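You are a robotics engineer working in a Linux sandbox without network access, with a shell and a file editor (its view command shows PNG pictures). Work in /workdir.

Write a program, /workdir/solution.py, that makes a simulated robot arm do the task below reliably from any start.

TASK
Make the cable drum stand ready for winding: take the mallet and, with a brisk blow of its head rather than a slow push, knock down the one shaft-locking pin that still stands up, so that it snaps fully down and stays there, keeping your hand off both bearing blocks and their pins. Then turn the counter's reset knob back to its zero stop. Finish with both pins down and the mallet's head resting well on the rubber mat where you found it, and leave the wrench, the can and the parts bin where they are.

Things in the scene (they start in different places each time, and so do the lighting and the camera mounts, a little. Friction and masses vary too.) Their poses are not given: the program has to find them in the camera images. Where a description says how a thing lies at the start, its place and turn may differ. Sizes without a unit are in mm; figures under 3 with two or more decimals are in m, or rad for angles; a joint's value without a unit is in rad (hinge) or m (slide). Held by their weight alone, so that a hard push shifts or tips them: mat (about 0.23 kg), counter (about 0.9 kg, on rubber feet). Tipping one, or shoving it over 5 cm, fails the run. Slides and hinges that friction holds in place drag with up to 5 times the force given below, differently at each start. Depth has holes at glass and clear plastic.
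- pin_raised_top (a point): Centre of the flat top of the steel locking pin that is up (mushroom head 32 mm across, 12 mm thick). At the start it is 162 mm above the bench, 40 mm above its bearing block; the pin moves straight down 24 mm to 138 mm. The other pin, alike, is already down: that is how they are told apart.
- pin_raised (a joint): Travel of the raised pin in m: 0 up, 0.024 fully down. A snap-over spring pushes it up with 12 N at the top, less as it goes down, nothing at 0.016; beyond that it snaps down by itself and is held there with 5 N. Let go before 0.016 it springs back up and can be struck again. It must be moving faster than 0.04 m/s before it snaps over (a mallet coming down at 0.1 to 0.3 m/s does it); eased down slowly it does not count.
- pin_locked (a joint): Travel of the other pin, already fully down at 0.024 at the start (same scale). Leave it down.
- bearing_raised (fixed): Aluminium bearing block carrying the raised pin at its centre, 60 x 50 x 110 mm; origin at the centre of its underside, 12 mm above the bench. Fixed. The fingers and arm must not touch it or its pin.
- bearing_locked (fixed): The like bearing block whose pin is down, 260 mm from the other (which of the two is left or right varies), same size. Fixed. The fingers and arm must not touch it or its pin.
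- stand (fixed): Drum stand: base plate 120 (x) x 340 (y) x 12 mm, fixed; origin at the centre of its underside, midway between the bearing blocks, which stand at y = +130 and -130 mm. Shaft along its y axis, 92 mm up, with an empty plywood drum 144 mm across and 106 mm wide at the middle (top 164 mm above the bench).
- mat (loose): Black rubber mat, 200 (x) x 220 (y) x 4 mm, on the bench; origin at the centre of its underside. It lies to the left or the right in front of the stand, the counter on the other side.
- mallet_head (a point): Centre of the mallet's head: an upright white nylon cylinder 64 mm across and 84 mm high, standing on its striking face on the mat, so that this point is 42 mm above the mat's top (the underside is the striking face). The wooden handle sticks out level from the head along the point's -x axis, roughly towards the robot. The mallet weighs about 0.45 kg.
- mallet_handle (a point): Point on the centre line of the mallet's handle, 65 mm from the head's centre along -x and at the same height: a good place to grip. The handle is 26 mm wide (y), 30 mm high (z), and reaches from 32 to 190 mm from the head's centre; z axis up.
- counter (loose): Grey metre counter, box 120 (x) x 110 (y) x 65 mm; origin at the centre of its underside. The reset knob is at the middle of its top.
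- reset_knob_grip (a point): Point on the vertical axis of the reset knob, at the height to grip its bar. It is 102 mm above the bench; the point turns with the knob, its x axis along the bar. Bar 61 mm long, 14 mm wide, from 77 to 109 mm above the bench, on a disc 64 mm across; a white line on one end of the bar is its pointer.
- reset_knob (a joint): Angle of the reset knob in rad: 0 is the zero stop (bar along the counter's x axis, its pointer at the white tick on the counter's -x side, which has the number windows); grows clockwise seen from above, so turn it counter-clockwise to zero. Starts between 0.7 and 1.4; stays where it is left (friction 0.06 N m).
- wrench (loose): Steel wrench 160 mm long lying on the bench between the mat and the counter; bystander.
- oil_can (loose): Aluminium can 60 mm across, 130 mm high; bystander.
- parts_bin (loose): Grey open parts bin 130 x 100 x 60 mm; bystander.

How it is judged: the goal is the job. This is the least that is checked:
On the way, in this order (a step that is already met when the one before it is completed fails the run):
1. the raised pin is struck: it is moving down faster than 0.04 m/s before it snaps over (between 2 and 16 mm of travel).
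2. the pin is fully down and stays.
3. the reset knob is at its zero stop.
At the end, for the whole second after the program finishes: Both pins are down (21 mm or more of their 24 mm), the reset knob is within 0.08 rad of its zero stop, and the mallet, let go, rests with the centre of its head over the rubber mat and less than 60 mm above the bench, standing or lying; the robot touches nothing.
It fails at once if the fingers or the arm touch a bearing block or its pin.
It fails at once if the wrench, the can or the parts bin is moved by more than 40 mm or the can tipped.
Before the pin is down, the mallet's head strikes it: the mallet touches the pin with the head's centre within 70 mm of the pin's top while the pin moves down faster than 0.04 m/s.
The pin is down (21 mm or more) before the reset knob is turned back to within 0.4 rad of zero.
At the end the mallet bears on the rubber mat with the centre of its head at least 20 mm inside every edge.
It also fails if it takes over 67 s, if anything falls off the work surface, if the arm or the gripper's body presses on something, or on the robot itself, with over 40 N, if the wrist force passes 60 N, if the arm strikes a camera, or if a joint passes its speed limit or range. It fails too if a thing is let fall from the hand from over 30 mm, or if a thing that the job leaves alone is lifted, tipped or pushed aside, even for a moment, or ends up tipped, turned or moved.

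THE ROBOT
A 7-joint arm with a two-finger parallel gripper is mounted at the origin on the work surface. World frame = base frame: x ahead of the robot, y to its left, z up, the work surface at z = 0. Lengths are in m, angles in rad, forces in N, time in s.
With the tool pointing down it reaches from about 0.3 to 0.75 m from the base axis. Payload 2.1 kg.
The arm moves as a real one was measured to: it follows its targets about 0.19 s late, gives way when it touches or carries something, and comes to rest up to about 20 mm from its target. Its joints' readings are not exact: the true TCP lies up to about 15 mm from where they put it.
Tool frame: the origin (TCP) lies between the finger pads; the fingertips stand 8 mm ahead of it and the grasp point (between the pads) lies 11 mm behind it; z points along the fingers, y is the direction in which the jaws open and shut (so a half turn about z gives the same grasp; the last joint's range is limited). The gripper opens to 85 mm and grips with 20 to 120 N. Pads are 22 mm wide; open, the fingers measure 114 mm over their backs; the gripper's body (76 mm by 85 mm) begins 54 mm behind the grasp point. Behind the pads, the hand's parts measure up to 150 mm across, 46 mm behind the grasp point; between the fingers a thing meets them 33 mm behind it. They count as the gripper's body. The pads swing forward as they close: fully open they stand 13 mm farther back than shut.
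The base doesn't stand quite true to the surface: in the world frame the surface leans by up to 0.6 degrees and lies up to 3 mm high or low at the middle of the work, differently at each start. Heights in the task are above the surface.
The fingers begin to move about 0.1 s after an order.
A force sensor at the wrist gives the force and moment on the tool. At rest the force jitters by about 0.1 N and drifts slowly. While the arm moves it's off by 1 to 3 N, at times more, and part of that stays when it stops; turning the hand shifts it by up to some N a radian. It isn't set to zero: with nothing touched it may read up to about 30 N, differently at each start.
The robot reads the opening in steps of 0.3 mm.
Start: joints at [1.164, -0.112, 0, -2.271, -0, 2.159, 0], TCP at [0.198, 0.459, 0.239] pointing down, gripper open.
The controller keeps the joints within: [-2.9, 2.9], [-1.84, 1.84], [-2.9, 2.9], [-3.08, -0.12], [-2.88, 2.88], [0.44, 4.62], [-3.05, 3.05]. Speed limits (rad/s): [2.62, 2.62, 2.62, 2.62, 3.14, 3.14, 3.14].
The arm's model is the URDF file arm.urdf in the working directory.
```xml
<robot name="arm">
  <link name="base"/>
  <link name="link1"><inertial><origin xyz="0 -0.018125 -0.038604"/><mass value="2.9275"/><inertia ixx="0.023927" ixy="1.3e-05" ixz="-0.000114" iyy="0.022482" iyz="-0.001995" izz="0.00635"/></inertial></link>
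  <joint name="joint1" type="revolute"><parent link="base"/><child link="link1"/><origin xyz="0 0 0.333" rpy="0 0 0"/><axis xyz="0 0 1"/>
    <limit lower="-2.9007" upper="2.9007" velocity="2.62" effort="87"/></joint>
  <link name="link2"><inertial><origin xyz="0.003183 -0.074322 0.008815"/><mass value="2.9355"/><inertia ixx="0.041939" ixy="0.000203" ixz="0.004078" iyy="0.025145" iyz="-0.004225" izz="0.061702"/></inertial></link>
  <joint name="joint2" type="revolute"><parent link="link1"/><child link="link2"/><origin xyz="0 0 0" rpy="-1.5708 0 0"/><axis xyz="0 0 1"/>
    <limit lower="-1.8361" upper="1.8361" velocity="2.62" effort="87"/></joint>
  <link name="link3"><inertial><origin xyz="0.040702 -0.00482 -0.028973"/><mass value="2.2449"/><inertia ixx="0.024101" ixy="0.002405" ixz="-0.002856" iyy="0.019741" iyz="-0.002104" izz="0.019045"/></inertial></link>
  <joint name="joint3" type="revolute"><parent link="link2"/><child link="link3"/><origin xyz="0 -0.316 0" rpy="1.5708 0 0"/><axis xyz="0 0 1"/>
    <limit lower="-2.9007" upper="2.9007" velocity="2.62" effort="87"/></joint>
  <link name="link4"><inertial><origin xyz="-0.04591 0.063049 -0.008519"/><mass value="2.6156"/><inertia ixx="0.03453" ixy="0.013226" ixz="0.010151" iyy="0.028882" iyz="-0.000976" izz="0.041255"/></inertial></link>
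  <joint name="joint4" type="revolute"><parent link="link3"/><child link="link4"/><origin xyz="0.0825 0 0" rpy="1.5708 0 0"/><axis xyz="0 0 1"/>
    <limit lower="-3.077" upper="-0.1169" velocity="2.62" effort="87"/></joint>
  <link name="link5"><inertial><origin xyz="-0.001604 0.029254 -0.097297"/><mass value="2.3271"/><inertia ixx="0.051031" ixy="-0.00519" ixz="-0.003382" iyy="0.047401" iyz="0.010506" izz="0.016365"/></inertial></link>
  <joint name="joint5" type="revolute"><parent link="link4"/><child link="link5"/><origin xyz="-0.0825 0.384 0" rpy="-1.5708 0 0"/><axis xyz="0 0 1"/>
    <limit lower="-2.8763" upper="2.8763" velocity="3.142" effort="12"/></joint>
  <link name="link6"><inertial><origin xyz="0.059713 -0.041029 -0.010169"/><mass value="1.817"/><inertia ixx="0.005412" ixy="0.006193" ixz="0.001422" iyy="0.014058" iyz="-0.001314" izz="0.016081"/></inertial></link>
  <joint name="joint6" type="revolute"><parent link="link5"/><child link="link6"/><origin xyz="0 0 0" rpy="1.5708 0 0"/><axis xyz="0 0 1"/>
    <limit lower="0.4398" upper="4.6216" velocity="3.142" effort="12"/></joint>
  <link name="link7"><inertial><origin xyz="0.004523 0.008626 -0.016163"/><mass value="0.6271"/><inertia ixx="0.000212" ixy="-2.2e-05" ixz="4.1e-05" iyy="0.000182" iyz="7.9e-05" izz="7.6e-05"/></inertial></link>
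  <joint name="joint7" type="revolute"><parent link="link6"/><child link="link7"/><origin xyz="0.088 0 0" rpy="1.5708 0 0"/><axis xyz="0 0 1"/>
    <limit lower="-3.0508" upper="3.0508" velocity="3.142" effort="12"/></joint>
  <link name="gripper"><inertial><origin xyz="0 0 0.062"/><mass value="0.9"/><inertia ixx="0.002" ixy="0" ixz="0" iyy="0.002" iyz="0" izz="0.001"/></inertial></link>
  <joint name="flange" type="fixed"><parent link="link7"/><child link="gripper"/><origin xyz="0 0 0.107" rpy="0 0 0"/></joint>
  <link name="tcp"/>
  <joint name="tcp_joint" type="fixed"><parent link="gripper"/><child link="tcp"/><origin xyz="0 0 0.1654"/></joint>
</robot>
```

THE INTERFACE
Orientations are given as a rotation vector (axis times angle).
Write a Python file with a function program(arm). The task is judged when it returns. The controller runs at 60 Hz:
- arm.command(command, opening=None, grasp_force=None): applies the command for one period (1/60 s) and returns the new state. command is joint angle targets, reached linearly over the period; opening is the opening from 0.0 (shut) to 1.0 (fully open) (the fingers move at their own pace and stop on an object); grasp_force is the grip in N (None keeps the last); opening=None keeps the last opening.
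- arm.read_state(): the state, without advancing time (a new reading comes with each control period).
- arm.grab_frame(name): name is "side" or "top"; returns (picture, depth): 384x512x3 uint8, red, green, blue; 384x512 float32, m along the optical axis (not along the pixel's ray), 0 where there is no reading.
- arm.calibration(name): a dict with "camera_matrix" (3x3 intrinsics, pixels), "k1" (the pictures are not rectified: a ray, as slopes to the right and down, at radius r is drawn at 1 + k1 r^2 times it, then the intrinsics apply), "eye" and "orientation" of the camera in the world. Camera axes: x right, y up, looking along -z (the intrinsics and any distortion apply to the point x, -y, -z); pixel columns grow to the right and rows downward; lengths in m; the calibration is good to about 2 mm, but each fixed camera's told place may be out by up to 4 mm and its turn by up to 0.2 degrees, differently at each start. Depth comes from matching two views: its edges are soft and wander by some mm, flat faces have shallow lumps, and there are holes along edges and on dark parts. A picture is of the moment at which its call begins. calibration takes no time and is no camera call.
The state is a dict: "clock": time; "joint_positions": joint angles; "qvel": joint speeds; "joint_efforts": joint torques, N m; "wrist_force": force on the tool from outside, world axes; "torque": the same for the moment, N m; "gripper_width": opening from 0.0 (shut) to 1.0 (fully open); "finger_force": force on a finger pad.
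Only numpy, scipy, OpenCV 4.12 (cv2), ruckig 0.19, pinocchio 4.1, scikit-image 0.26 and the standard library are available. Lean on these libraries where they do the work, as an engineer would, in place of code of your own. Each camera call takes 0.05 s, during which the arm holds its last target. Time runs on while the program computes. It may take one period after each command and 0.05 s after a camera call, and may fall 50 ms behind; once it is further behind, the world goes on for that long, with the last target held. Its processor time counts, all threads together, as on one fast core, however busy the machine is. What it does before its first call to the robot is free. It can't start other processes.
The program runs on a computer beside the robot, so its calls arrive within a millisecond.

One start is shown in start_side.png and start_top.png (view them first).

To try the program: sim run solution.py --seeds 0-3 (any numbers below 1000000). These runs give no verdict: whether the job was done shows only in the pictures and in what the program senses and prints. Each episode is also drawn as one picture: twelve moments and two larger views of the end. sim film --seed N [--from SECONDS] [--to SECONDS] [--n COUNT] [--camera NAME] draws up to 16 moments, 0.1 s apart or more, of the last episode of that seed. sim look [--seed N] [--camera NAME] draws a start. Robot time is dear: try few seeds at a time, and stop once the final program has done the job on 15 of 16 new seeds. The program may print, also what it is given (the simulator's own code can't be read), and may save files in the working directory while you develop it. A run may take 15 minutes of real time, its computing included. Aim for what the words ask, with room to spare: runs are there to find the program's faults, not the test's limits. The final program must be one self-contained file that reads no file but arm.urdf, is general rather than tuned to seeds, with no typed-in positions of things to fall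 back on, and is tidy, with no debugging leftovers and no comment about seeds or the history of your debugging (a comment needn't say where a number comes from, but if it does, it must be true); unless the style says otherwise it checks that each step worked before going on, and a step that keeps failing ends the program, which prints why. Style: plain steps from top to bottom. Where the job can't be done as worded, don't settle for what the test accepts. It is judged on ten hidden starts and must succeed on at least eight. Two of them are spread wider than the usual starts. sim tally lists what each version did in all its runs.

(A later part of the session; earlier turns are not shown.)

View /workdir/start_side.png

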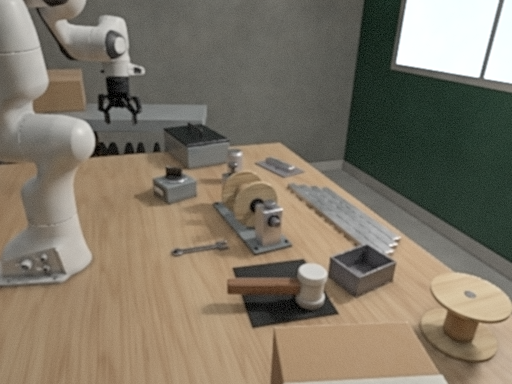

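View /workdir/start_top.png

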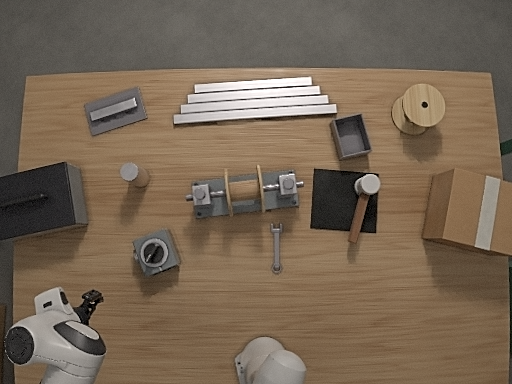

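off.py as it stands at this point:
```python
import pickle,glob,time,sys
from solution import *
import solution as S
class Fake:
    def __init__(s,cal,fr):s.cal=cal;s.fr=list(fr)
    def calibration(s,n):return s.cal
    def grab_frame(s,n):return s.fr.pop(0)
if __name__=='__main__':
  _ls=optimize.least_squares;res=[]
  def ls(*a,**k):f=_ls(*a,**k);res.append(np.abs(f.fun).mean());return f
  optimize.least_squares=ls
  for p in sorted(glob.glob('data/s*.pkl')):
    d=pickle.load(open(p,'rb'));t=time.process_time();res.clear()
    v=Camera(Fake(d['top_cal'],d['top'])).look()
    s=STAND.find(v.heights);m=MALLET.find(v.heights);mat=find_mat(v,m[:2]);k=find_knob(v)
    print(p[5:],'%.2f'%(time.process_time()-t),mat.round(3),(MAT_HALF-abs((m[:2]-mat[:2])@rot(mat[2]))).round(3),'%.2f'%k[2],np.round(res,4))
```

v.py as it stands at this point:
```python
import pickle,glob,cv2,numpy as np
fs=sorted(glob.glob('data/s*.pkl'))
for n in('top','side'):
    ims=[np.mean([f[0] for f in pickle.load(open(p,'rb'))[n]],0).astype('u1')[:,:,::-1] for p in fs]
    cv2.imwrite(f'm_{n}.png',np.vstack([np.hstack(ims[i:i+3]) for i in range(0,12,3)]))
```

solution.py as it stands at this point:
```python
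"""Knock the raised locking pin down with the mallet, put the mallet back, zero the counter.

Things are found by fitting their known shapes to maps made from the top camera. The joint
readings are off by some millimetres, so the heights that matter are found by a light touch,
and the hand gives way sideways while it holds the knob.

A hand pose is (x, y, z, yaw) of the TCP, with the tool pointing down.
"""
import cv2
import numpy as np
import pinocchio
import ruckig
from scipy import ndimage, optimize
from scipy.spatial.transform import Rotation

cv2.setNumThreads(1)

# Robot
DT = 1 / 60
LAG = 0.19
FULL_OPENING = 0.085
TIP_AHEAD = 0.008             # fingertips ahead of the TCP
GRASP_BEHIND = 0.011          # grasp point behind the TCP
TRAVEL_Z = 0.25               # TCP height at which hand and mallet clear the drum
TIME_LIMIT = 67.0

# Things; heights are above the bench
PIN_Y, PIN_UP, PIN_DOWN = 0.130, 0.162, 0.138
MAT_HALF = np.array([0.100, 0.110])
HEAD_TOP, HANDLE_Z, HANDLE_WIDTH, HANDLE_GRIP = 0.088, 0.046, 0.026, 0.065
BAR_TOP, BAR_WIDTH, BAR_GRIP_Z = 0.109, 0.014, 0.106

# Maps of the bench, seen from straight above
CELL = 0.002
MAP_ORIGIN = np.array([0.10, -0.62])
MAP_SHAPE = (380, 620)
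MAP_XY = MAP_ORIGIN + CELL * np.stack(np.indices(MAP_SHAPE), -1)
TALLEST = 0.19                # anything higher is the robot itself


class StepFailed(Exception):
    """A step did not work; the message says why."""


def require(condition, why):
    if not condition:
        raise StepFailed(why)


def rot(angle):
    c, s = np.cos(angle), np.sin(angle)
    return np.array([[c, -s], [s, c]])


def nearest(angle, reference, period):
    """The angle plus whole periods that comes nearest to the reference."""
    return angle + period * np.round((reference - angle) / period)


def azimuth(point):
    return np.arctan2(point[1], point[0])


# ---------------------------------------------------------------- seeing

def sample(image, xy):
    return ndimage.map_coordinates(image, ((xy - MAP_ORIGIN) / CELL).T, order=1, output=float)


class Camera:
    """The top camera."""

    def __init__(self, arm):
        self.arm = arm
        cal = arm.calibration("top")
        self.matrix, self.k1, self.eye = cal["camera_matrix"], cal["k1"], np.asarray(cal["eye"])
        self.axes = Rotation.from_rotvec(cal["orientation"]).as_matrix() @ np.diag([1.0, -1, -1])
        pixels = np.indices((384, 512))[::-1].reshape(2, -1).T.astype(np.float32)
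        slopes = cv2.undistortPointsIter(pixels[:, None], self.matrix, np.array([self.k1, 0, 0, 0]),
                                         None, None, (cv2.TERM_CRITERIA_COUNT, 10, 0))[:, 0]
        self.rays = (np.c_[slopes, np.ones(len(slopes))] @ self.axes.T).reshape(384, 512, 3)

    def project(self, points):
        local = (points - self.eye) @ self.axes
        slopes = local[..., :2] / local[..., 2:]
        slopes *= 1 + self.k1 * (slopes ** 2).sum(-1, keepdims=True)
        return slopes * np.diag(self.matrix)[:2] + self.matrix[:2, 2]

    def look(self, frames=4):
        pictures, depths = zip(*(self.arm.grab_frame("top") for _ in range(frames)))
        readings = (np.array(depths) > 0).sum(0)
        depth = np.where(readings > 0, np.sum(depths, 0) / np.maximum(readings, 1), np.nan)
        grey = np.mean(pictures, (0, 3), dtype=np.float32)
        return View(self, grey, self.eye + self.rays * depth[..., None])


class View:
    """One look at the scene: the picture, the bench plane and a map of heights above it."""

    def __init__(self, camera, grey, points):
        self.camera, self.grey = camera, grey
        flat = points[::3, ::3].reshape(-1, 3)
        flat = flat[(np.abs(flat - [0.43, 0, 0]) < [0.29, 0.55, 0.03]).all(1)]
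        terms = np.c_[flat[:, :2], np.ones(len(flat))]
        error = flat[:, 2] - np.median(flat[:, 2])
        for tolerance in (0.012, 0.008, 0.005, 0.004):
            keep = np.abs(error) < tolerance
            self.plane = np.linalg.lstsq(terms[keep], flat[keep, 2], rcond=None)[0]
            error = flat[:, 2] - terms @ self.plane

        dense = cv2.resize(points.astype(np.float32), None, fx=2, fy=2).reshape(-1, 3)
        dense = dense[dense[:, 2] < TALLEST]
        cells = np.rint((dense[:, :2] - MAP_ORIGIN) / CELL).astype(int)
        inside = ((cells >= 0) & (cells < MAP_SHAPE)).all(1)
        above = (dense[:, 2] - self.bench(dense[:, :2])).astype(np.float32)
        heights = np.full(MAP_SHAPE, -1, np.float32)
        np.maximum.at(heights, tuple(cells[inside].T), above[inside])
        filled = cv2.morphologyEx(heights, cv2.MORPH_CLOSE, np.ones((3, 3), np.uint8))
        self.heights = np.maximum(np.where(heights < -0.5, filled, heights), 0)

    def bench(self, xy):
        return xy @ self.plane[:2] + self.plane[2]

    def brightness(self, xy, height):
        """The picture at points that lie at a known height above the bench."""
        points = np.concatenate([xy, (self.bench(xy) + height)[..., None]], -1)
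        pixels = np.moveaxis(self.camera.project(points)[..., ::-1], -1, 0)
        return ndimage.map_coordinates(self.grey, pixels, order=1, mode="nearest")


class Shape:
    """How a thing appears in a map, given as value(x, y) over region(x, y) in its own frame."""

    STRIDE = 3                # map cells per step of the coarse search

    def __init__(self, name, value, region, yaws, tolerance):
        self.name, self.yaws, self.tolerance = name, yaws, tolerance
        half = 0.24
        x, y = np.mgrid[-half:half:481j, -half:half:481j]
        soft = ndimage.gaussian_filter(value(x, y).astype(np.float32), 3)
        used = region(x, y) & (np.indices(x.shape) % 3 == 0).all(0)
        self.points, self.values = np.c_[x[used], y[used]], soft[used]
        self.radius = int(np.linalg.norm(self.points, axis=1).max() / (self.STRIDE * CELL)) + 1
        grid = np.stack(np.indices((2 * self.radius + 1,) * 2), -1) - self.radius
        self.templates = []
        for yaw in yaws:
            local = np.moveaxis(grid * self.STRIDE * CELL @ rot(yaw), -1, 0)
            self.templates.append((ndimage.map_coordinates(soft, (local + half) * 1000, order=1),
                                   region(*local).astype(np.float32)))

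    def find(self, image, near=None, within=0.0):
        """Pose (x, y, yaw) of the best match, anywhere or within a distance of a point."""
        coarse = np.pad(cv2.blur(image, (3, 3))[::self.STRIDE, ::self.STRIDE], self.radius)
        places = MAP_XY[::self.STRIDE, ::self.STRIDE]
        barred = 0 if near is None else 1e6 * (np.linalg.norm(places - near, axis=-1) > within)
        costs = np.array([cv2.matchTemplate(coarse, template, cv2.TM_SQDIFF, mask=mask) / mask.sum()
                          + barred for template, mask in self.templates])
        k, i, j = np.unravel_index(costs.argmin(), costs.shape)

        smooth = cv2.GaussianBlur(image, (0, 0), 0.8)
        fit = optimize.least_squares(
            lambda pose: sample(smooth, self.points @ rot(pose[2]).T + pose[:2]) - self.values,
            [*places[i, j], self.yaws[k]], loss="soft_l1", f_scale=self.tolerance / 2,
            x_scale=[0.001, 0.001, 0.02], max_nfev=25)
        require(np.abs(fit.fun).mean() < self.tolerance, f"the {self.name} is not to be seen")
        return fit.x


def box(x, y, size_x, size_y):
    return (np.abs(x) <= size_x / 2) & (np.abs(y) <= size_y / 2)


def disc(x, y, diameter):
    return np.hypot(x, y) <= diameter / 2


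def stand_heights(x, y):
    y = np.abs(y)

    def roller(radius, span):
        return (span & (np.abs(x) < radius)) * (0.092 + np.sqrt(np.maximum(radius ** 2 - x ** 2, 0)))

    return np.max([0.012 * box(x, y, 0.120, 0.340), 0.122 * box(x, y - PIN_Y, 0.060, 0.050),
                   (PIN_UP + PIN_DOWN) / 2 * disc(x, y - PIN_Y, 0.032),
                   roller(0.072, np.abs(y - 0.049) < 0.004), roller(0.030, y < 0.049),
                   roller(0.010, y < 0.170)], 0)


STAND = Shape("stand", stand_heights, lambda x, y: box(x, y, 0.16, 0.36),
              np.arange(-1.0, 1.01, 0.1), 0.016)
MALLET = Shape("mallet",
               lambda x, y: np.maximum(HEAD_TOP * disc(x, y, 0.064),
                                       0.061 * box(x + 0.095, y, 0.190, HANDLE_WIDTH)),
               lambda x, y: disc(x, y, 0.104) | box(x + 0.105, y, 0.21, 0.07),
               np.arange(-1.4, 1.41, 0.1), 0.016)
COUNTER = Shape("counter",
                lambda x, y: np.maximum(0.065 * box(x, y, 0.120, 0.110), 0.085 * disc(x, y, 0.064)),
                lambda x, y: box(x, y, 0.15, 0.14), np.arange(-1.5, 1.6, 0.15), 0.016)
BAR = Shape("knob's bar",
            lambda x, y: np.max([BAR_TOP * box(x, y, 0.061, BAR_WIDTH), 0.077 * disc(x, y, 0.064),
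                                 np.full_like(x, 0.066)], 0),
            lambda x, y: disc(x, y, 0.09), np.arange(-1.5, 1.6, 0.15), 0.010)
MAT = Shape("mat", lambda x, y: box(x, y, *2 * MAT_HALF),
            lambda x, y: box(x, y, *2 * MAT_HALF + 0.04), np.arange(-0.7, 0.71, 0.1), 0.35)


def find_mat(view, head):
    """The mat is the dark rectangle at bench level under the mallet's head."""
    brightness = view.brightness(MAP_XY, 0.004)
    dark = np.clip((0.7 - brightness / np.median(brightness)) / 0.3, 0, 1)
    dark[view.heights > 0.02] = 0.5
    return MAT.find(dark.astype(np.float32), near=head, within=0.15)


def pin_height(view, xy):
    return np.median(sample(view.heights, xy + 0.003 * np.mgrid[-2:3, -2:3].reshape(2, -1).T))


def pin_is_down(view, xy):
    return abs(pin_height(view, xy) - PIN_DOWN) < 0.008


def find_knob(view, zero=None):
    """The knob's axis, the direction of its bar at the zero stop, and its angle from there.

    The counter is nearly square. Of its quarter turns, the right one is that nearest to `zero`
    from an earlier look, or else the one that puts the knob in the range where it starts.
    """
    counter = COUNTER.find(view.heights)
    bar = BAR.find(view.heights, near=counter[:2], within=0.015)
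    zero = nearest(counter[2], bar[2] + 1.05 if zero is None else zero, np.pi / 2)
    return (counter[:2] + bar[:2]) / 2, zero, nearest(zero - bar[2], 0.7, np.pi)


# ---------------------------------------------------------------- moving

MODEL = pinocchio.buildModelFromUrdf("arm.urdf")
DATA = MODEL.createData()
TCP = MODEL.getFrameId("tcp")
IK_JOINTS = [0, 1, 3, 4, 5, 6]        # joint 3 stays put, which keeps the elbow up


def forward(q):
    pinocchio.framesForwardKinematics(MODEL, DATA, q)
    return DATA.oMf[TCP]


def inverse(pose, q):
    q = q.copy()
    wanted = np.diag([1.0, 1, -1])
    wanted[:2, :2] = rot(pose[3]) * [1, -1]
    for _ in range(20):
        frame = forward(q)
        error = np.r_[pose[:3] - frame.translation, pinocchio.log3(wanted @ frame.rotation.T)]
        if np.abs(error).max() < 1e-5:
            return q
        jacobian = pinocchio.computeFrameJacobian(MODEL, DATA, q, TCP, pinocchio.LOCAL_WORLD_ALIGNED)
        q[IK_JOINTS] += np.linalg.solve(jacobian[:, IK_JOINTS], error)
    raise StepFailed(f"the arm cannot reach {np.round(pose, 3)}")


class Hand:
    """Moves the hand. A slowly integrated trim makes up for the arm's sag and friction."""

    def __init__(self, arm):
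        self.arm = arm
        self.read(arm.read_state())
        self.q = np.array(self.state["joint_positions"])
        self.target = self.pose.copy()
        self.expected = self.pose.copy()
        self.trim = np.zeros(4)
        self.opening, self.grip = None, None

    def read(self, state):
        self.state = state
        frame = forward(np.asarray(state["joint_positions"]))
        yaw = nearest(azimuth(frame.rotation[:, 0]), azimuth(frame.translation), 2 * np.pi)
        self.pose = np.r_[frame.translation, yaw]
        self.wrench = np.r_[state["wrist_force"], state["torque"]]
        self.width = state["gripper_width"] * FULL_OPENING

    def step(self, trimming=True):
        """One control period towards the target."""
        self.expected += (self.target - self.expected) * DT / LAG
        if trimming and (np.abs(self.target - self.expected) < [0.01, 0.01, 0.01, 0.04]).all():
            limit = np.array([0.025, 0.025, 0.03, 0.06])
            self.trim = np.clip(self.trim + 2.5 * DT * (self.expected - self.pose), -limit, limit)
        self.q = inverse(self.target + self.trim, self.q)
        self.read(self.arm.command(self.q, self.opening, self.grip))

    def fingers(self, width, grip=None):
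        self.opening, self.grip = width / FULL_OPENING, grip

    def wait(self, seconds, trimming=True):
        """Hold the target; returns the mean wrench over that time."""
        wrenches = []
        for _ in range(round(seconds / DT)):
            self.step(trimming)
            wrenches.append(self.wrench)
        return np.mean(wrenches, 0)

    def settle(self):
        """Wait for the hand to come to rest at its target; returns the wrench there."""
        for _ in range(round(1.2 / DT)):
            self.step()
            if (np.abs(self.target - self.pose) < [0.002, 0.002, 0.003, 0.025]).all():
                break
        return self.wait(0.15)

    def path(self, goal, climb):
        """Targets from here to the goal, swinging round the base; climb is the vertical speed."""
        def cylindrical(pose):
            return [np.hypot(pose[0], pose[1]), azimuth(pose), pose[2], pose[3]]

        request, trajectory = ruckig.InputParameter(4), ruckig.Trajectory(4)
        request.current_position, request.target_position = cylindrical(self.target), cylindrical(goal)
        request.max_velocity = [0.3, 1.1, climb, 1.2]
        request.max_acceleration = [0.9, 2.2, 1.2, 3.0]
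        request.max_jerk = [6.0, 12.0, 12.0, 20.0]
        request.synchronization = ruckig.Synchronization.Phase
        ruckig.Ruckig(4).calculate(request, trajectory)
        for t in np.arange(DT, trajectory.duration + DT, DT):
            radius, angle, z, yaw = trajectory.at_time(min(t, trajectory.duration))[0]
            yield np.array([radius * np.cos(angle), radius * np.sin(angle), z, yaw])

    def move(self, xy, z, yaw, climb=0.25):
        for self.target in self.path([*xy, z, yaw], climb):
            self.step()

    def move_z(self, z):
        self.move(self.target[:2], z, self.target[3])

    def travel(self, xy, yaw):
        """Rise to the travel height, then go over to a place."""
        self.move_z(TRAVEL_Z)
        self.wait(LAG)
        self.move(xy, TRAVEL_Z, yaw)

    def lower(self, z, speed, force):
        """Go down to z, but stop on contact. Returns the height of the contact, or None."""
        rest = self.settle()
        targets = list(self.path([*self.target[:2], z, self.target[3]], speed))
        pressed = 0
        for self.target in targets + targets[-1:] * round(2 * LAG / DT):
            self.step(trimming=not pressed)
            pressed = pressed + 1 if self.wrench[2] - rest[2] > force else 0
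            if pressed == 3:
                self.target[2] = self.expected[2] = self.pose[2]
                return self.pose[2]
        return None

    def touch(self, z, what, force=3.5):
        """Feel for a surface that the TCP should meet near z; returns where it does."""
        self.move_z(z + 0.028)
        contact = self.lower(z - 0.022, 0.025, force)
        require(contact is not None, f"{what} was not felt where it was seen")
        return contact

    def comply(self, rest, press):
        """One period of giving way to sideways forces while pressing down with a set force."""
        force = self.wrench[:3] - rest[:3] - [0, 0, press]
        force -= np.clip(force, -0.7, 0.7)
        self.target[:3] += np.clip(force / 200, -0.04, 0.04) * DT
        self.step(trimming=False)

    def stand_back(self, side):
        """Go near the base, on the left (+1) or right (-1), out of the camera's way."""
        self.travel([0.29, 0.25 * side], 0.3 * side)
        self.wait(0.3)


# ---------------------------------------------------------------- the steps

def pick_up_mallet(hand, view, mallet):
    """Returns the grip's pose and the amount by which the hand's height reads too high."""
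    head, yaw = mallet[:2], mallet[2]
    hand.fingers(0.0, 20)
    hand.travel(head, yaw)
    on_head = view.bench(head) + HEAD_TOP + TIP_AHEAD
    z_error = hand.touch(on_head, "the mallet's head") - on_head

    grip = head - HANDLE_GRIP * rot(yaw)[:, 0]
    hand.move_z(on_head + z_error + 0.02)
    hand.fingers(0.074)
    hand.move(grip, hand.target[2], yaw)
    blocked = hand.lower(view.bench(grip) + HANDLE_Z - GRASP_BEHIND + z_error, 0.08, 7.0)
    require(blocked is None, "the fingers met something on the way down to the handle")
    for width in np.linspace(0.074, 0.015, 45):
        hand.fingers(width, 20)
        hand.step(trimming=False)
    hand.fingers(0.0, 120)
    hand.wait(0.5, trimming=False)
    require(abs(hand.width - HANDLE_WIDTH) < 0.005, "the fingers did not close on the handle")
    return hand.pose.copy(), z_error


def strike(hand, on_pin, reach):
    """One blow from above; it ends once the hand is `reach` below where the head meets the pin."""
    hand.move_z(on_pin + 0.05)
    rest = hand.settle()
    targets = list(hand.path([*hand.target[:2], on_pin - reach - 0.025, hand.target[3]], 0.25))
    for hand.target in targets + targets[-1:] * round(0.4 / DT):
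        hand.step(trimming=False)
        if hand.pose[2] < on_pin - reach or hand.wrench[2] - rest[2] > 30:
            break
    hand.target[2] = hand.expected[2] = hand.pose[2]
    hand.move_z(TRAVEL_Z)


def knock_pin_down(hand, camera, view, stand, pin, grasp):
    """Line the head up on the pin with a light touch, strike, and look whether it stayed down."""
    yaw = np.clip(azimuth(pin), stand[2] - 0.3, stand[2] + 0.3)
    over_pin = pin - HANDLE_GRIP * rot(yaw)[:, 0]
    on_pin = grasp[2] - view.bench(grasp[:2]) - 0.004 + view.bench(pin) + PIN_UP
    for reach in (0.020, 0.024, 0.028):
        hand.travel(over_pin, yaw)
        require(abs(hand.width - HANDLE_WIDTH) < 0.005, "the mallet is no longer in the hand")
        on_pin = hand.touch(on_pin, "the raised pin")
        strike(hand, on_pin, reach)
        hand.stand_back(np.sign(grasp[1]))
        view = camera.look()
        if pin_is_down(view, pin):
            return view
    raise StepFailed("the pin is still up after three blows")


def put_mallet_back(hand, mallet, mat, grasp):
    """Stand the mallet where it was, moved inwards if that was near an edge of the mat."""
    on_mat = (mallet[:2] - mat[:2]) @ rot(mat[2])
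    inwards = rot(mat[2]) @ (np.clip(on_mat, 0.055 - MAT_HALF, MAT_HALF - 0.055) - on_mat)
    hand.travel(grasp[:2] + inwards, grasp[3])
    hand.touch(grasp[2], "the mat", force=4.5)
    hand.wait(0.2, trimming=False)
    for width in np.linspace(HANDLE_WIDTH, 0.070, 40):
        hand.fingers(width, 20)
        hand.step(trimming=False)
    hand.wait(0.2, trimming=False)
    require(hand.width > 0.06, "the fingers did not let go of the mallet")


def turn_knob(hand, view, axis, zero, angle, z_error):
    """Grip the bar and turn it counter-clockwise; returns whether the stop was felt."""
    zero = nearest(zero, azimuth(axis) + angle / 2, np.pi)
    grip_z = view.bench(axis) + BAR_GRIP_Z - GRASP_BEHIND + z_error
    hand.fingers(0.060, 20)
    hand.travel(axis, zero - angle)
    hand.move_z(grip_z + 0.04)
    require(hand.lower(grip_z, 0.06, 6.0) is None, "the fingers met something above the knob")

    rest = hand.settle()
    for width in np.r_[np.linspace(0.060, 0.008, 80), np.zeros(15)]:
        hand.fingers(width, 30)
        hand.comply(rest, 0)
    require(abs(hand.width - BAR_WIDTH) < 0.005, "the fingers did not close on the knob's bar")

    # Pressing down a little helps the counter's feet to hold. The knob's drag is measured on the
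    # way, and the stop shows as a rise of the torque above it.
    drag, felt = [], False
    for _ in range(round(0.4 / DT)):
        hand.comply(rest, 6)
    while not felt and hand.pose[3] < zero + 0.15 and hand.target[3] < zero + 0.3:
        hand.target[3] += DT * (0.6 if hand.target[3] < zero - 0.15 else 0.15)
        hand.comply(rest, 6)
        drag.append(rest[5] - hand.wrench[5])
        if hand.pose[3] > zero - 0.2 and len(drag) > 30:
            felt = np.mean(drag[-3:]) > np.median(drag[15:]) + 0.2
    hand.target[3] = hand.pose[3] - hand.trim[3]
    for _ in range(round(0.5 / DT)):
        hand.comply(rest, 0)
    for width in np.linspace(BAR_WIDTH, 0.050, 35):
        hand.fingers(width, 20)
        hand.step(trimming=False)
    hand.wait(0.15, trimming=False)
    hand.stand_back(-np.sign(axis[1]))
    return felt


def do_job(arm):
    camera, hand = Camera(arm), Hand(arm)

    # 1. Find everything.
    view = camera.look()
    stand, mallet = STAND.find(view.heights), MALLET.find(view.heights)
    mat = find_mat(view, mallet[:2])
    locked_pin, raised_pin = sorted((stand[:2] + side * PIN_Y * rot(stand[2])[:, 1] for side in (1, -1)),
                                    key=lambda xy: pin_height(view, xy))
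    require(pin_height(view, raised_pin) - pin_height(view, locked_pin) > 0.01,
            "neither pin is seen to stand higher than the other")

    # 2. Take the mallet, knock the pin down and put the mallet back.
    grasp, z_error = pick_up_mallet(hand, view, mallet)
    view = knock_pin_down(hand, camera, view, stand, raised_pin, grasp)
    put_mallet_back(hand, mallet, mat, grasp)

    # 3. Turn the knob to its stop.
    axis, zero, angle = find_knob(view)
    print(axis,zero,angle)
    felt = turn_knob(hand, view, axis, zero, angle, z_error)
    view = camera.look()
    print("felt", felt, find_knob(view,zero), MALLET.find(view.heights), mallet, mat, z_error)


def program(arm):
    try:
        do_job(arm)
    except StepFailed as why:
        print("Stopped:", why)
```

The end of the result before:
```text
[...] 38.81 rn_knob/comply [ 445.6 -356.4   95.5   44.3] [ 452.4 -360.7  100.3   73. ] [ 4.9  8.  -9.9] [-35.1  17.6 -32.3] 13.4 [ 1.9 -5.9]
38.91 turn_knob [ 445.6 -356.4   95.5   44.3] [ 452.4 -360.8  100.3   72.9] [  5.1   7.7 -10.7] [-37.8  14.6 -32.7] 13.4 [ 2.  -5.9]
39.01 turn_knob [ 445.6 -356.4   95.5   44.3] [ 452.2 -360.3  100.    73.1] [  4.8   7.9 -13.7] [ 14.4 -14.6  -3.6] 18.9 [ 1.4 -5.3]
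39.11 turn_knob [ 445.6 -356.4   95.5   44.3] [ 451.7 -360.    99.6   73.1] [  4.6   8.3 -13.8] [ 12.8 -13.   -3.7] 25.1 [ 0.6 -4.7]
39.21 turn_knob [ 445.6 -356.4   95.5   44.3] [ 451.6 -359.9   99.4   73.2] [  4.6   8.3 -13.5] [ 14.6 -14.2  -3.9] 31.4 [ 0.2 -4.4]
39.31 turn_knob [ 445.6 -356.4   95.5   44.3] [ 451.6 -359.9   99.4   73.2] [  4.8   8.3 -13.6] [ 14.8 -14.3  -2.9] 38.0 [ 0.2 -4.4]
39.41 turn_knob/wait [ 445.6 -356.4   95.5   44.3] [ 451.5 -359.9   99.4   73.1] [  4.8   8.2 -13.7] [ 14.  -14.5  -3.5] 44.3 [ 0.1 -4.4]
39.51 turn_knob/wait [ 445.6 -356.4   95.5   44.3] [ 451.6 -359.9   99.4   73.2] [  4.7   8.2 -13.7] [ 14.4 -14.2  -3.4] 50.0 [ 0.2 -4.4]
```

```bash
cd /workdir; cat > k.py <<'E'
from off import *
def polar(centre,radii,angles):
    return centre+np.multiply.outer(np.stack([np.cos(angles),np.sin(angles)],-1),radii).swapaxes(-1,-2)
def fine(view,axis,zero,angle):
    round_=np.linspace(0,2*np.pi,90,endpoint=False)
    def edge(c):
        b=view.brightness(polar(c,np.array([.041,.046]),round_),.067)
        return -np.mean(np.tanh((b[:,0]-b[:,1])/40))
    axis=optimize.brute(edge,[(a-.006,a+.006) for a in axis],Ns=9,finish=lambda f,x,**k:optimize.minimize(f,x,method='Nelder-Mead',options=dict(xatol=5e-5,initial_simplex=x+[[0,0],[.001,0],[0,.001]])))
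    def mark(guess,radii,h):
        a=np.r_[np.arange(-.25,.25,.005)+guess,np.arange(-.25,.25,.005)+guess+np.pi]
        along=polar(axis,radii,a);side=.004*np.stack([-np.sin(a),np.cos(a)],-1)[:,None]
        r=(view.brightness(along,h)-np.maximum(view.brightness(along+side,h),view.brightness(along-side,h))).mean(1)
        r=ndimage.gaussian_filter1d(r,4)
        return nearest(a[r.argmax()],guess,np.pi),r.max()
    t=mark(zero,np.linspace(.048,.056,6),.065);p=mark(zero-angle,np.linspace(.010,.027,10),.109)
    return axis,t,p,edge(axis)
def tile(v,axis,a,h):
    g=np.stack(np.mgrid[-.065:.065:.0005,-.065:.065:.0005],-1)
    im=cv2.cvtColor(v.brightness(g@rot(a).T+axis,h).clip(0,255).astype('u1'),cv2.COLOR_GRAY2BGR)
    im[::6,130]=(0,0,255);cv2.circle(im,(130,130),87,(0,160,0),1) if h<.1 else 0
    return im
if __name__=='__main__':
  T=[]
  for p in sorted(glob.glob('data/s*.pkl')):
    d=pickle.load(open(p,'rb'));v=Camera(Fake(d['top_cal'],d['top'])).look();k=find_knob(v);t0=time.process_time()
    axis,t,pt,e=fine(v,*k);print(p,((axis-k[0])*1000).round(1),np.round([e,t[0]-k[1],t[1],pt[0]-k[1]+k[2],pt[1],k[2],t[0]-pt[0]],3),'%.3f'%(time.process_time()-t0))
    T.append(np.hstack([tile(v,axis,t[0],.066),tile(v,axis,pt[0],.109)]))
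  cv2.imwrite('t.png',np.vstack([np.hstack(T[i:i+3]) for i in range(0,12,3)]))
  d=pickle.load(open('data/r_389892.pkl','rb'));v=Camera(Fake(d['cal'],d['frames'][-4:])).look();k=find_knob(v,.08);print(k,fine(v,*k))
E
OMP_NUM_THREADS=1 python k.py
```

View /workdir/t.png

```text
data/s0_915.pkl [-0.6 -0.8] [-9.5700e-01  1.0000e-02  2.5811e+01  4.0000e-02  7.0185e+01  1.1050e+00
  1.0750e+00] 0.015
data/s10_5483.pkl [-0.1  0.8] [-9.4700e-01 -1.5000e-02  2.6424e+01 -1.5000e-02  8.0580e+01  9.0000e-01
  9.0000e-01] 0.009
data/s11_5486.pkl [0.  1.1] [-6.7500e-01  2.5000e-02  2.4078e+01  0.0000e+00  6.2533e+01  8.2500e-01
  8.5000e-01] 0.009
data/s1_914.pkl [-1.3 -1.1] [-8.4300e-01 -1.0000e-02  2.1953e+01  3.0000e-02  5.9330e+01  1.4430e+00
  1.4030e+00] 0.009
data/s2_1854.pkl [0.3 1.4] [-7.2200e-01 -1.0000e-02  1.8218e+01  6.0000e-02  7.4002e+01  1.0780e+00
  1.0080e+00] 0.009
data/s3_1850.pkl [-0.2 -2. ] [-0.732 -0.05  35.924  0.045 32.858  1.124  1.029] 0.009
data/s3_1852.pkl [ 1.3 -0.2] [-8.4600e-01 -2.0000e-02  2.4941e+01  1.0000e-02  7.4506e+01  8.9000e-01
  8.6000e-01] 0.008
data/s3_1857.pkl [-1.1  0.1] [-8.3400e-01 -2.5000e-02  4.3031e+01  5.0000e-02  7.8095e+01  1.1620e+00
  1.0870e+00] 0.009
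data/s6_3667.pkl [-0.8 -1.7] [-7.5500e-01 -3.5000e-02  3.3828e+01 -5.0000e-03  5.5619e+01  8.1900e-01
  7.8900e-01] 0.009
data/s7_3670.pkl [ 1.  -0.9] [-8.32000e-01  5.00000e-03  2.21180e+01  2.00000e-02  1.00392e+02
  9.95000e-01  9.80000e-01] 0.009
data/s8_3676.pkl [-1.   0.8] [-9.6400e-01  2.0000e-02  2.9550e+01  1.1000e-01  5.3043e+01  1.3010e+00
  1.2110e+00] 0.009
data/s9_3673.pkl [-1.1 -0.2] [-9.5600e-01 -5.5000e-02  3.1602e+01 -7.5000e-02  6.1328e+01  9.8000e-01
  1.0000e+00] 0.008
(array([ 0.45851248, -0.34929912]), np.float64(0.07488220567831605), np.float64(-0.050421392622936684)) (array([ 0.45823953, -0.34979009]), (np.float64(0.054882205678316254), np.float32(22.614809)), (np.float64(0.055303598301252865), np.float32(38.713703)), np.float32(-0.9068401))
```

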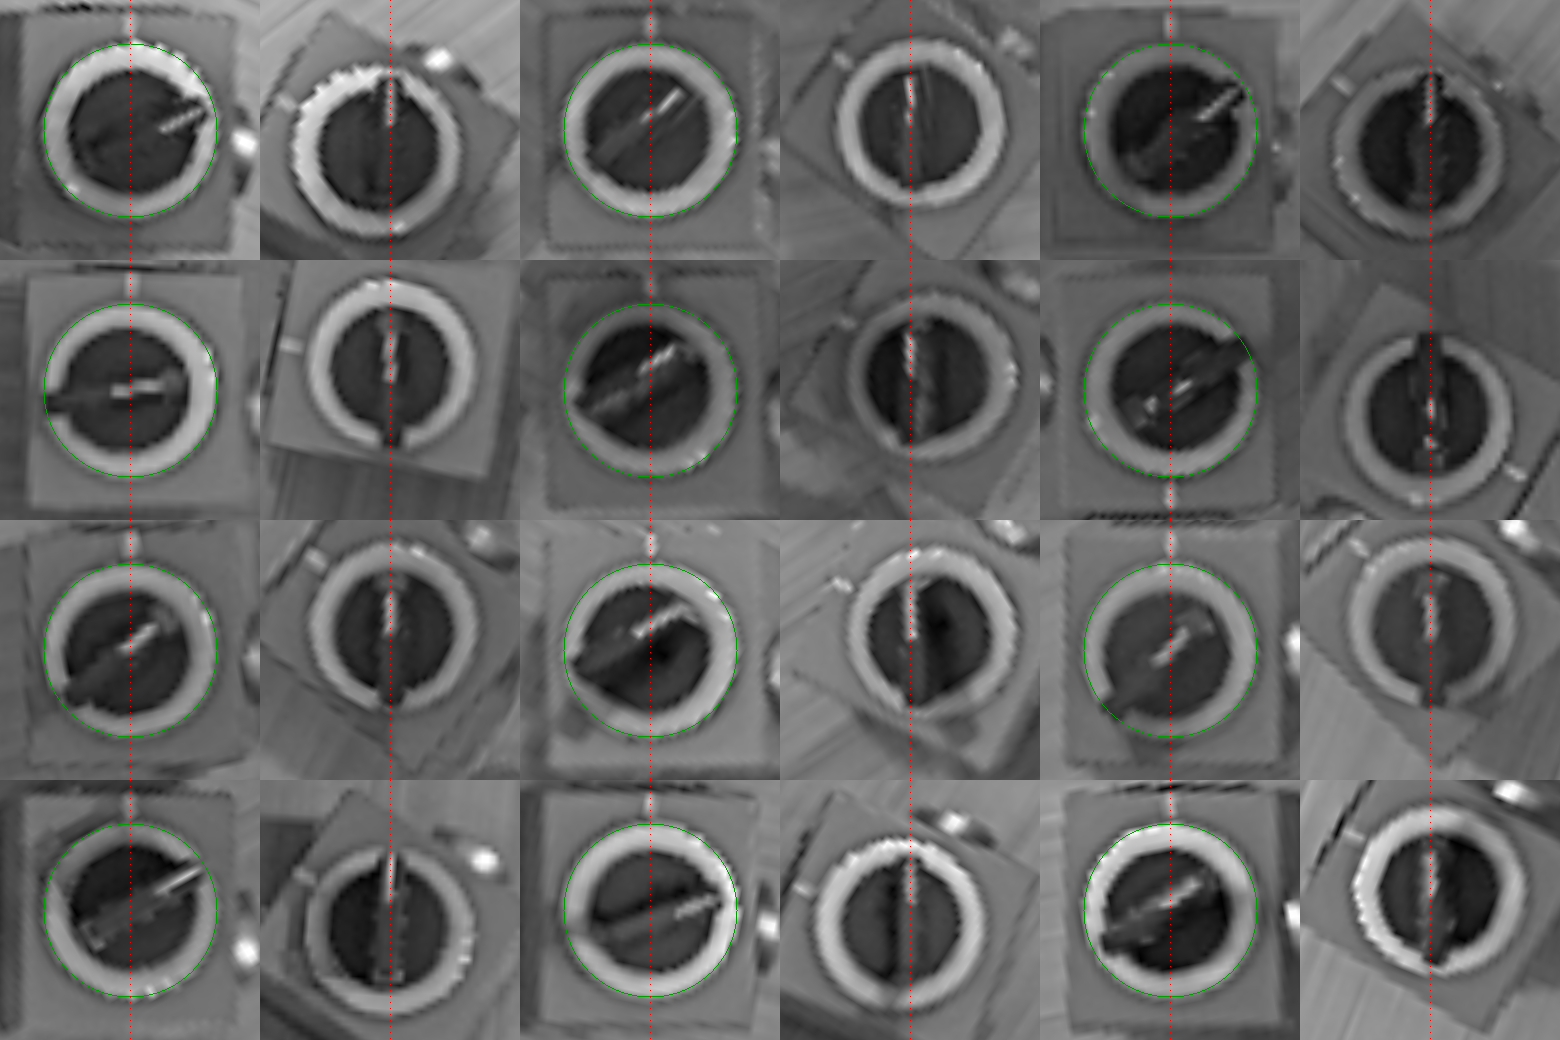

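```bash
cd /workdir; python - <<'E'
s=open('solution.py').read()
a=s.index('def pin_height');b=s.index('# ---------------------------------------------------------------- moving')
s=s[:a]+'''def pin_height(view, xy):
    return np.median(sample(view.heights, xy + 0.003 * np.mgrid[-2:3, -2:3].reshape(2, -1).T))


def pin_is_down(view, xy):
    return abs(pin_height(view, xy) - PIN_DOWN) < (PIN_UP - PIN_DOWN) / 2


def spokes(centre, radii, angles):
    """Points on spokes from a centre, indexed by angle and then by radius."""
    return centre + np.c_[np.cos(angles), np.sin(angles)][:, None] * np.asarray(radii)[:, None]


def ring_centre(view, guess):
    """Centre of the bright ring round the knob, from its outer edge in the picture."""
    angles = np.linspace(0, 2 * np.pi, 90, endpoint=False)

    def cost(centre):
        inside, outside = view.brightness(spokes(centre, [0.041, 0.046], angles), 0.067).T
        return np.mean(np.tanh((outside - inside) / 40))

    return optimize.brute(cost, [(c - 0.005, c + 0.005) for c in guess], Ns=26, finish=None)


def white_line(view, centre, guess, radii, height):
    """Direction, near the guess, of a thin white radial line on either side of the centre."""
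    angles = guess + np.linspace(-0.25, 0.25, 101)
    across = 0.004 * np.c_[-np.sin(angles), np.cos(angles)][:, None]
    scores = []
    for end in (0, np.pi):
        line = spokes(centre, np.linspace(*radii, 8), angles + end)
        beside = np.maximum(view.brightness(line + across, height), view.brightness(line - across, height))
        scores.append(ndimage.gaussian_filter1d((view.brightness(line, height) - beside).mean(1), 4))
    return angles[np.max(scores, 0).argmax()]


def find_knob(view, zero=None):
    """The knob's axis, the direction of its bar at the zero stop, and its angle from there.

    The counter is nearly square. Of its quarter turns, the right one is that nearest to `zero`
    from an earlier look, or else the one that puts the knob in the range where it starts.
    """
    counter = COUNTER.find(view.heights)
    bar = BAR.find(view.heights, near=counter[:2], within=0.015)
    zero = nearest(counter[2], bar[2] + 1.05 if zero is None else zero, np.pi / 2)
    axis = ring_centre(view, (counter[:2] + bar[:2]) / 2)
    tick = white_line(view, axis, zero, (0.048, 0.056), 0.065)
    pointer = white_line(view, axis, bar[2], (0.010, 0.027), BAR_TOP)
    return axis, tick, nearest(tick - pointer, 0.7, np.pi)


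'''+s[b:]
s=s.replace('''    def touch(self, z, what, force=3.5):
        """Feel for a surface that the TCP should meet near z; returns where it does."""
        self.move_z(z + 0.028)
        contact = self.lower(z - 0.022, 0.025, force)
''','''    def touch(self, what, z, doubt, force):
        """Feel for a surface that the TCP should meet within `doubt` of z; returns where it does."""
        self.move_z(z + doubt + 0.005)
        contact = self.lower(z - doubt, 0.025, force)
''')
s=s.replace('''        """One control period towards the target."""
''','''        """One control period towards the target."""
        require(self.state["clock"] < TIME_LIMIT - 1, "time has run out")
''')
s=s.replace('''    def wait(self, seconds''','''    def ease_fingers(self, width):
        """Open or close the fingers gently, with the hand still."""
        for between in np.linspace(self.width, width, 2 + round(abs(width - self.width) / 0.07 / DT)):
            self.fingers(between, 20)
            self.step(trimming=False)
        self.wait(0.2, trimming=False)

    def holds(self, width):
        return abs(self.width - width) < 0.005

    def wait(self, seconds''')
a=s.index('# ---------------------------------------------------------------- the steps')
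s=s[:a]+'''# ---------------------------------------------------------------- the steps

def pick_up_mallet(hand, view):
    """Returns the grip's pose, and by how much the hand's height reads above the camera's."""
    mallet = MALLET.find(view.heights)
    head, yaw = mallet[:2], mallet[2]
    hand.fingers(0.0, 20)
    hand.travel(head, yaw)
    on_head = view.bench(head) + HEAD_TOP + TIP_AHEAD
    z_error = hand.touch("the mallet's head", on_head, 0.03, 3.5) - on_head

    grip = head - HANDLE_GRIP * rot(yaw)[:, 0]
    hand.move_z(on_head + z_error + 0.02)
    hand.fingers(0.074)
    hand.move(grip, hand.target[2], yaw)
    blocked = hand.lower(view.bench(grip) + HANDLE_Z - GRASP_BEHIND + z_error, 0.08, 7.0)
    require(blocked is None, "the fingers met something on the way down to the handle")
    hand.ease_fingers(HANDLE_WIDTH - 0.008)
    hand.fingers(0.0, 120)
    hand.wait(0.4, trimming=False)
    require(hand.holds(HANDLE_WIDTH), "the fingers did not close on the handle")
    return hand.pose.copy(), z_error


def strike(hand, on_pin, reach):
    """One blow from above; it ends once the hand is `reach` below where the head meets the pin."""
    hand.move_z(on_pin + 0.05)
    rest = hand.settle()
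    # The arm lags, so the target leads it well past the pin and is taken back at the end.
    targets = list(hand.path([*hand.target[:2], on_pin - reach - 0.025, hand.target[3]], 0.25))
    for hand.target in targets + targets[-1:] * round(0.4 / DT):
        hand.step(trimming=False)
        if hand.pose[2] < on_pin - reach or hand.wrench[2] - rest[2] > 30:
            break
    hand.target[2] = hand.expected[2] = hand.pose[2]
    hand.move_z(TRAVEL_Z)


def knock_pin_down(hand, camera, view, stand, pin, grasp):
    """Line the head up on the pin with a light touch, strike, and look whether it stayed down."""
    yaw = np.clip(azimuth(pin), stand[2] - 0.3, stand[2] + 0.3)
    over_pin = pin - HANDLE_GRIP * rot(yaw)[:, 0]
    on_pin = grasp[2] + (view.bench(pin) + PIN_UP) - (view.bench(grasp[:2]) + MAT_TOP)
    for reach in (0.019, 0.023, 0.027):
        hand.travel(over_pin, yaw)
        require(hand.holds(HANDLE_WIDTH), "the mallet is no longer in the hand")
        on_pin = hand.touch("the raised pin", on_pin, 0.02, 3.5)
        strike(hand, on_pin, reach)
        hand.stand_back(np.sign(grasp[1]))
        view = camera.look()
        if pin_is_down(view, pin):
            return view
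        print("The pin is still up after a blow.")
    raise StepFailed("three blows did not knock the pin down")


def put_mallet_back(hand, mat, grasp):
    """Stand the mallet where it was, moved inwards if that was near an edge of the mat."""
    on_mat = (grasp[:2] + HANDLE_GRIP * rot(grasp[3])[:, 0] - mat[:2]) @ rot(mat[2])
    inwards = rot(mat[2]) @ (np.clip(on_mat, 0.05 - MAT_HALF, MAT_HALF - 0.05) - on_mat)
    hand.travel(grasp[:2] + inwards, grasp[3])
    hand.touch("the mat", grasp[2], 0.02, 4.5)
    hand.wait(0.2, trimming=False)
    hand.ease_fingers(0.070)
    require(hand.width > 0.06, "the fingers did not let go of the mallet")


def check_mallet_on_mat(view):
    head = MALLET.find(view.heights)[:2]
    mat = find_mat(view, head)
    margin = np.min(MAT_HALF - np.abs((head - mat[:2]) @ rot(mat[2])))
    require(margin > 0.02, "the mallet's head is not well on the mat")


def knob_yaws(knob):
    """The hand's yaw on the bar as it stands and at the zero stop, mid-range for the wrist."""
    axis, zero, angle = knob
    zero = nearest(zero, azimuth(axis) + angle / 2, np.pi)
    return zero - angle, zero


def turn_knob(hand, camera, view, knob, z_error):
    """Grip the bar, turn it counter-clockwise to its stop, and look at the pointer."""
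    axis = knob[0]
    start, zero = knob_yaws(knob)
    grip_z = view.bench(axis) + BAR_GRIP_Z - GRASP_BEHIND + z_error
    hand.fingers(0.060, 20)
    hand.travel(axis, start)
    hand.move_z(grip_z + 0.04)
    require(hand.lower(grip_z, 0.06, 6.0) is None, "the fingers met something above the knob")

    rest = hand.settle()
    for width in np.r_[np.linspace(0.060, 0.008, 80), np.zeros(15)]:
        hand.fingers(width, 30)
        hand.comply(rest, 0)
    require(hand.holds(BAR_WIDTH), "the fingers did not close on the knob's bar")

    # Pressing down a little helps the counter's feet to hold. The stop shows as a rise of the
    # torque above the drag felt just before; the turn also ends a little past the tick.
    for _ in range(round(0.4 / DT)):
        hand.comply(rest, 6)
    torques = []
    while hand.pose[3] < zero + 0.10 and hand.target[3] < zero + 0.25:
        hand.target[3] += DT * (0.6 if hand.target[3] < zero - 0.15 else 0.15)
        hand.comply(rest, 6)
        torques.append(-hand.wrench[5])
        near_stop = hand.pose[3] > zero - 0.08 and len(torques) > 60
        if near_stop and np.mean(torques[-3:]) > np.median(torques[-45:-15]) + 0.15:
            break
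    hand.target[3] = hand.pose[3] - hand.trim[3]
    for _ in range(round(0.6 / DT)):
        hand.comply(rest, 0)
    hand.ease_fingers(0.050)

    hand.stand_back(-np.sign(axis[1]))
    view = camera.look()
    angle = find_knob(view, zero)[2]
    require(angle < 0.06, f"the knob still stands {angle:.2f} rad from zero")
    return view


def twice(step, hand, camera, view, side):
    """Do step(view). If it fails, let go, stand back on that side, look again and repeat it."""
    try:
        return step(view)
    except StepFailed as why:
        print("Trying again:", why)
    hand.ease_fingers(0.070)
    hand.stand_back(side)
    return step(camera.look())


def do_job(arm):
    camera, hand = Camera(arm), Hand(arm)

    # 1. Find the stand, its raised pin and the mat.
    view = camera.look()
    stand = STAND.find(view.heights)
    pins = [stand[:2] + side * PIN_Y * rot(stand[2])[:, 1] for side in (1, -1)]
    locked_pin, raised_pin = sorted(pins, key=lambda xy: pin_height(view, xy))
    require(pin_height(view, raised_pin) - pin_height(view, locked_pin) > 0.01,
            "neither pin is seen to stand higher than the other")
    mat = find_mat(view, MALLET.find(view.heights)[:2])
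    mat_side = np.sign(mat[1])

    # 2. Take the mallet.
    grasp, z_error = twice(lambda seen: pick_up_mallet(hand, seen), hand, camera, view, -mat_side)

    # 3. Knock the pin down. The mallet goes back on the mat whether or not that works.
    try:
        view = knock_pin_down(hand, camera, view, stand, raised_pin, grasp)
    finally:
        put_mallet_back(hand, mat, grasp)

    # 4. Go over to the knob, which leaves the mallet in plain sight.
    knob = find_knob(view)
    hand.travel(knob[0], knob_yaws(knob)[0])
    check_mallet_on_mat(camera.look())

    # 5. Turn the knob back to zero.
    view = twice(lambda seen: turn_knob(hand, camera, seen, find_knob(seen, knob[1]), z_error),
                 hand, camera, view, mat_side)
    require(all(pin_is_down(view, pin) for pin in pins), "a pin is not down at the end")


def program(arm):
    try:
        do_job(arm)
    except StepFailed as why:
        print("Stopped:", why)
    else:
        print("Done: both pins down, mallet on the mat, knob at zero.")
'''
s=s.replace("MAT_HALF = np.array([0.100, 0.110])","MAT_HALF, MAT_TOP = np.array([0.100, 0.110]), 0.004").replace("view.brightness(MAP_XY, 0.004)","view.brightness(MAP_XY, MAT_TOP)")
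open('solution.py','w').write(s)
E
cat > summ.py <<'E'
from off import *
np.set_printoptions(suppress=True,linewidth=220,precision=1)
for p in sys.argv[1:]:
    d=pickle.load(open(p,'rb'));cam=Camera(Fake(d['cal'],d['frames']));V=[cam.look() for _ in range(len(d['frames'])//4)]
    L=d['log'];sel=lambda f:np.array([r for n,r in L if f(n)])
    print(p,len(V),'looks')
    try:
        k0=find_knob(V[0]);k1=find_knob(V[-1],k0[1]);m0=MALLET.find(V[0].heights);m1=MALLET.find(V[2].heights);t0=find_mat(V[0],m0[:2]);t1=find_mat(V[2],m1[:2]);s=STAND.find(V[0].heights)
        pins=[s[:2]+k*PIN_Y*rot(s[2])[:,1] for k in(1,-1)]
        print('  knob %.2f->%.3f counter moved'%(k0[2],k1[2]),(k1[0]-k0[0])*1e3,'turned %.3f'%(k1[1]-k0[1]),'| mallet moved',(m1-m0)*1e3,'mat',(t1-t0)*1e3,'margin %.0f'%(1e3*np.min(MAT_HALF-abs((m1[:2]-t1[:2])@rot(t1[2])))),'pins',np.array([[pin_height(v,q) for q in pins] for v in(V[0],V[-1])]).ravel()*1e3)
    except Exception as e:print('  ',repr(e))
    try:
        h=sel(lambda n:'pick_up_mallet/touch/lower' in n)[-1];g=sel(lambda n:n.endswith('pick_up_mallet/wait'))[-1];t=sel(lambda n:n=='knock_pin_down/touch/lower')[-1];b=sel(lambda n:n=='knock_pin_down/strike');a=sel(lambda n:n.startswith('knock_pin_down/strike'));m=sel(lambda n:n=='put_mallet_back/touch/lower')[-1]
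        i=np.argmax(b[:,7]<t[7]-.002);j=np.argmax(b[:,7]<t[7]-.015)
        print('  zerr %.1f pin-vs-expected %.1f'%(1e3*(h[7]-V[0].bench(h[5:7])-.096),1e3*(t[7]-g[7]-.158-V[0].bench(t[5:7])+V[0].bench(g[5:7]))),'v %.2f %.2f depth %.1f Fmax %.0f'%((b[i-1,7]-b[i,7])*60,(b[j-1,7]-b[j,7])*60,1e3*(t[7]-a[:,7].min()),(a[:,11]-b[0,11]).max()),'setdown %.1f'%(1e3*(m[7]-g[7])),'r_pin %.2f'%np.hypot(*t[5:7]))
        c=sel(lambda n:n.endswith('turn_knob/comply'));f=c[:,9:12]-c[0,9:12];e=c[-37]
        z=nearest(k0[1],e[8],np.pi)
        print('  knob: lateral max %.1f shift'%np.linalg.norm(f[:,:2],axis=1).max(),(c[-1,5:8]-c[0,5:8])*1e3,'stop at %.3f final %.3f'%(e[8]-z,c[-1,8]-z),'drag %.2f peak %.2f'%(c[0,14]-np.median(c[-82:-52,14]),c[0,14]-c[:,14].min()))
    except Exception as e:print('  ',repr(e))
E
cat solution.py dbg_tail.py > dbg.py; rm data/r_*; sim run dbg.py --seeds 1-4 | tee out.txt; python summ.py $(grep -o 'data/r_.*pkl' out.txt)
```

```text
seed 1: ran (46.38 s, 1.09 s of it while the program computed)
  peaks (forces smoothed over 0.04 s; joint_speed as a share of its limit): {'wrist_N': 14.26, 'joint_speed': 0.54}
  printed:
    Done: both pins down, mallet on the mat, knob at zero.
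    data/r_401818.pkl
seed 2: ran (44.27 s, 1.12 s of it while the program computed)
  peaks (forces smoothed over 0.04 s; joint_speed as a share of its limit): {'wrist_N': 16.77, 'joint_speed': 0.43}
  printed:
    Done: both pins down, mallet on the mat, knob at zero.
    data/r_385375.pkl
seed 3: ran (44.23 s, 1.17 s of it while the program computed)
  peaks (forces smoothed over 0.04 s; joint_speed as a share of its limit): {'wrist_N': 14.07, 'joint_speed': 0.43}
  printed:
    Done: both pins down, mallet on the mat, knob at zero.
    data/r_404046.pkl
seed 4: ran (45.25 s, 1.12 s of it while the program computed)
  peaks (forces smoothed over 0.04 s; joint_speed as a share of its limit): {'wrist_N': 13.93, 'joint_speed': 0.44}
  printed:
    Done: both pins down, mallet on the mat, knob at zero.
    data/r_415258.pkl
seed 1 drawn, picture: /workdir/pics/film_18_1.png
seed 2 drawn, picture: /workdir/pics/film_18_2.png
seed 3 drawn, picture: /workdir/pics/film_18_3.png
seed 4 drawn, picture: /workdir/pics/film_18_4.png
4 run
data/r_401818.pkl 4 looks
  knob 1.07->-0.070 counter moved [-1.  -1.8] turned 0.018 | mallet moved [   1.     1.2 -137.9] mat [ 0.   0.1 -0.6] margin 86 pins [161.6 137.2 136.9 137.4]
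  zerr 12.5 pin-vs-expected 2.4 v 0.25 0.17 depth 27.5 Fmax 22 setdown 1.2 r_pin 0.55
  knob: lateral max 8.5 shift [  0.2 -11.7   2.4] stop at 0.010 final 0.017 drag 0.26 peak 0.56
data/r_385375.pkl 4 looks
  knob 1.03->0.015 counter moved [ 0.4 -0.9] turned -0.003 | mallet moved [ -3.1  -1.  -33.9] mat [ 0.3 -0.3 -0.3] margin 73 pins [160.9 134.9 137.4 135.4]
  zerr 7.3 pin-vs-expected 3.2 v 0.23 0.18 depth 27.5 Fmax 29 setdown 0.7 r_pin 0.60
  knob: lateral max 5.7 shift [-9.1 -4.   1.6] stop at 0.018 final 0.026 drag 0.32 peak 0.51
data/r_404046.pkl 4 looks
  knob 1.01->0.018 counter moved [-0.   0.4] turned -0.001 | mallet moved [-1.4 -2.6 -4.8] mat [ 0.2 -0.5 -3.5] margin 49 pins [160.4 139.6 136.8 139.5]
  zerr 0.3 pin-vs-expected 1.4 v 0.24 0.17 depth 27.4 Fmax 31 setdown -0.1 r_pin 0.57
  knob: lateral max 3.3 shift [-2.8 -8.7  2.1] stop at 0.032 final 0.038 drag 0.22 peak 0.55
data/r_415258.pkl 4 looks
  knob 1.08->0.016 counter moved [-0.3  0.3] turned 0.011 | mallet moved [  -1.1   -0.8 -107.3] mat [-0.2  0.4  1.5] margin 75 pins [137.6 161.  137.9 137.4]
  zerr 14.2 pin-vs-expected 2.2 v 0.24 0.18 depth 27.1 Fmax 22 setdown 0.9 r_pin 0.61
  knob: lateral max 4.1 shift [ -3.6 -10.8   1.7] stop at 0.024 final 0.032 drag 0.30 peak 0.55
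```

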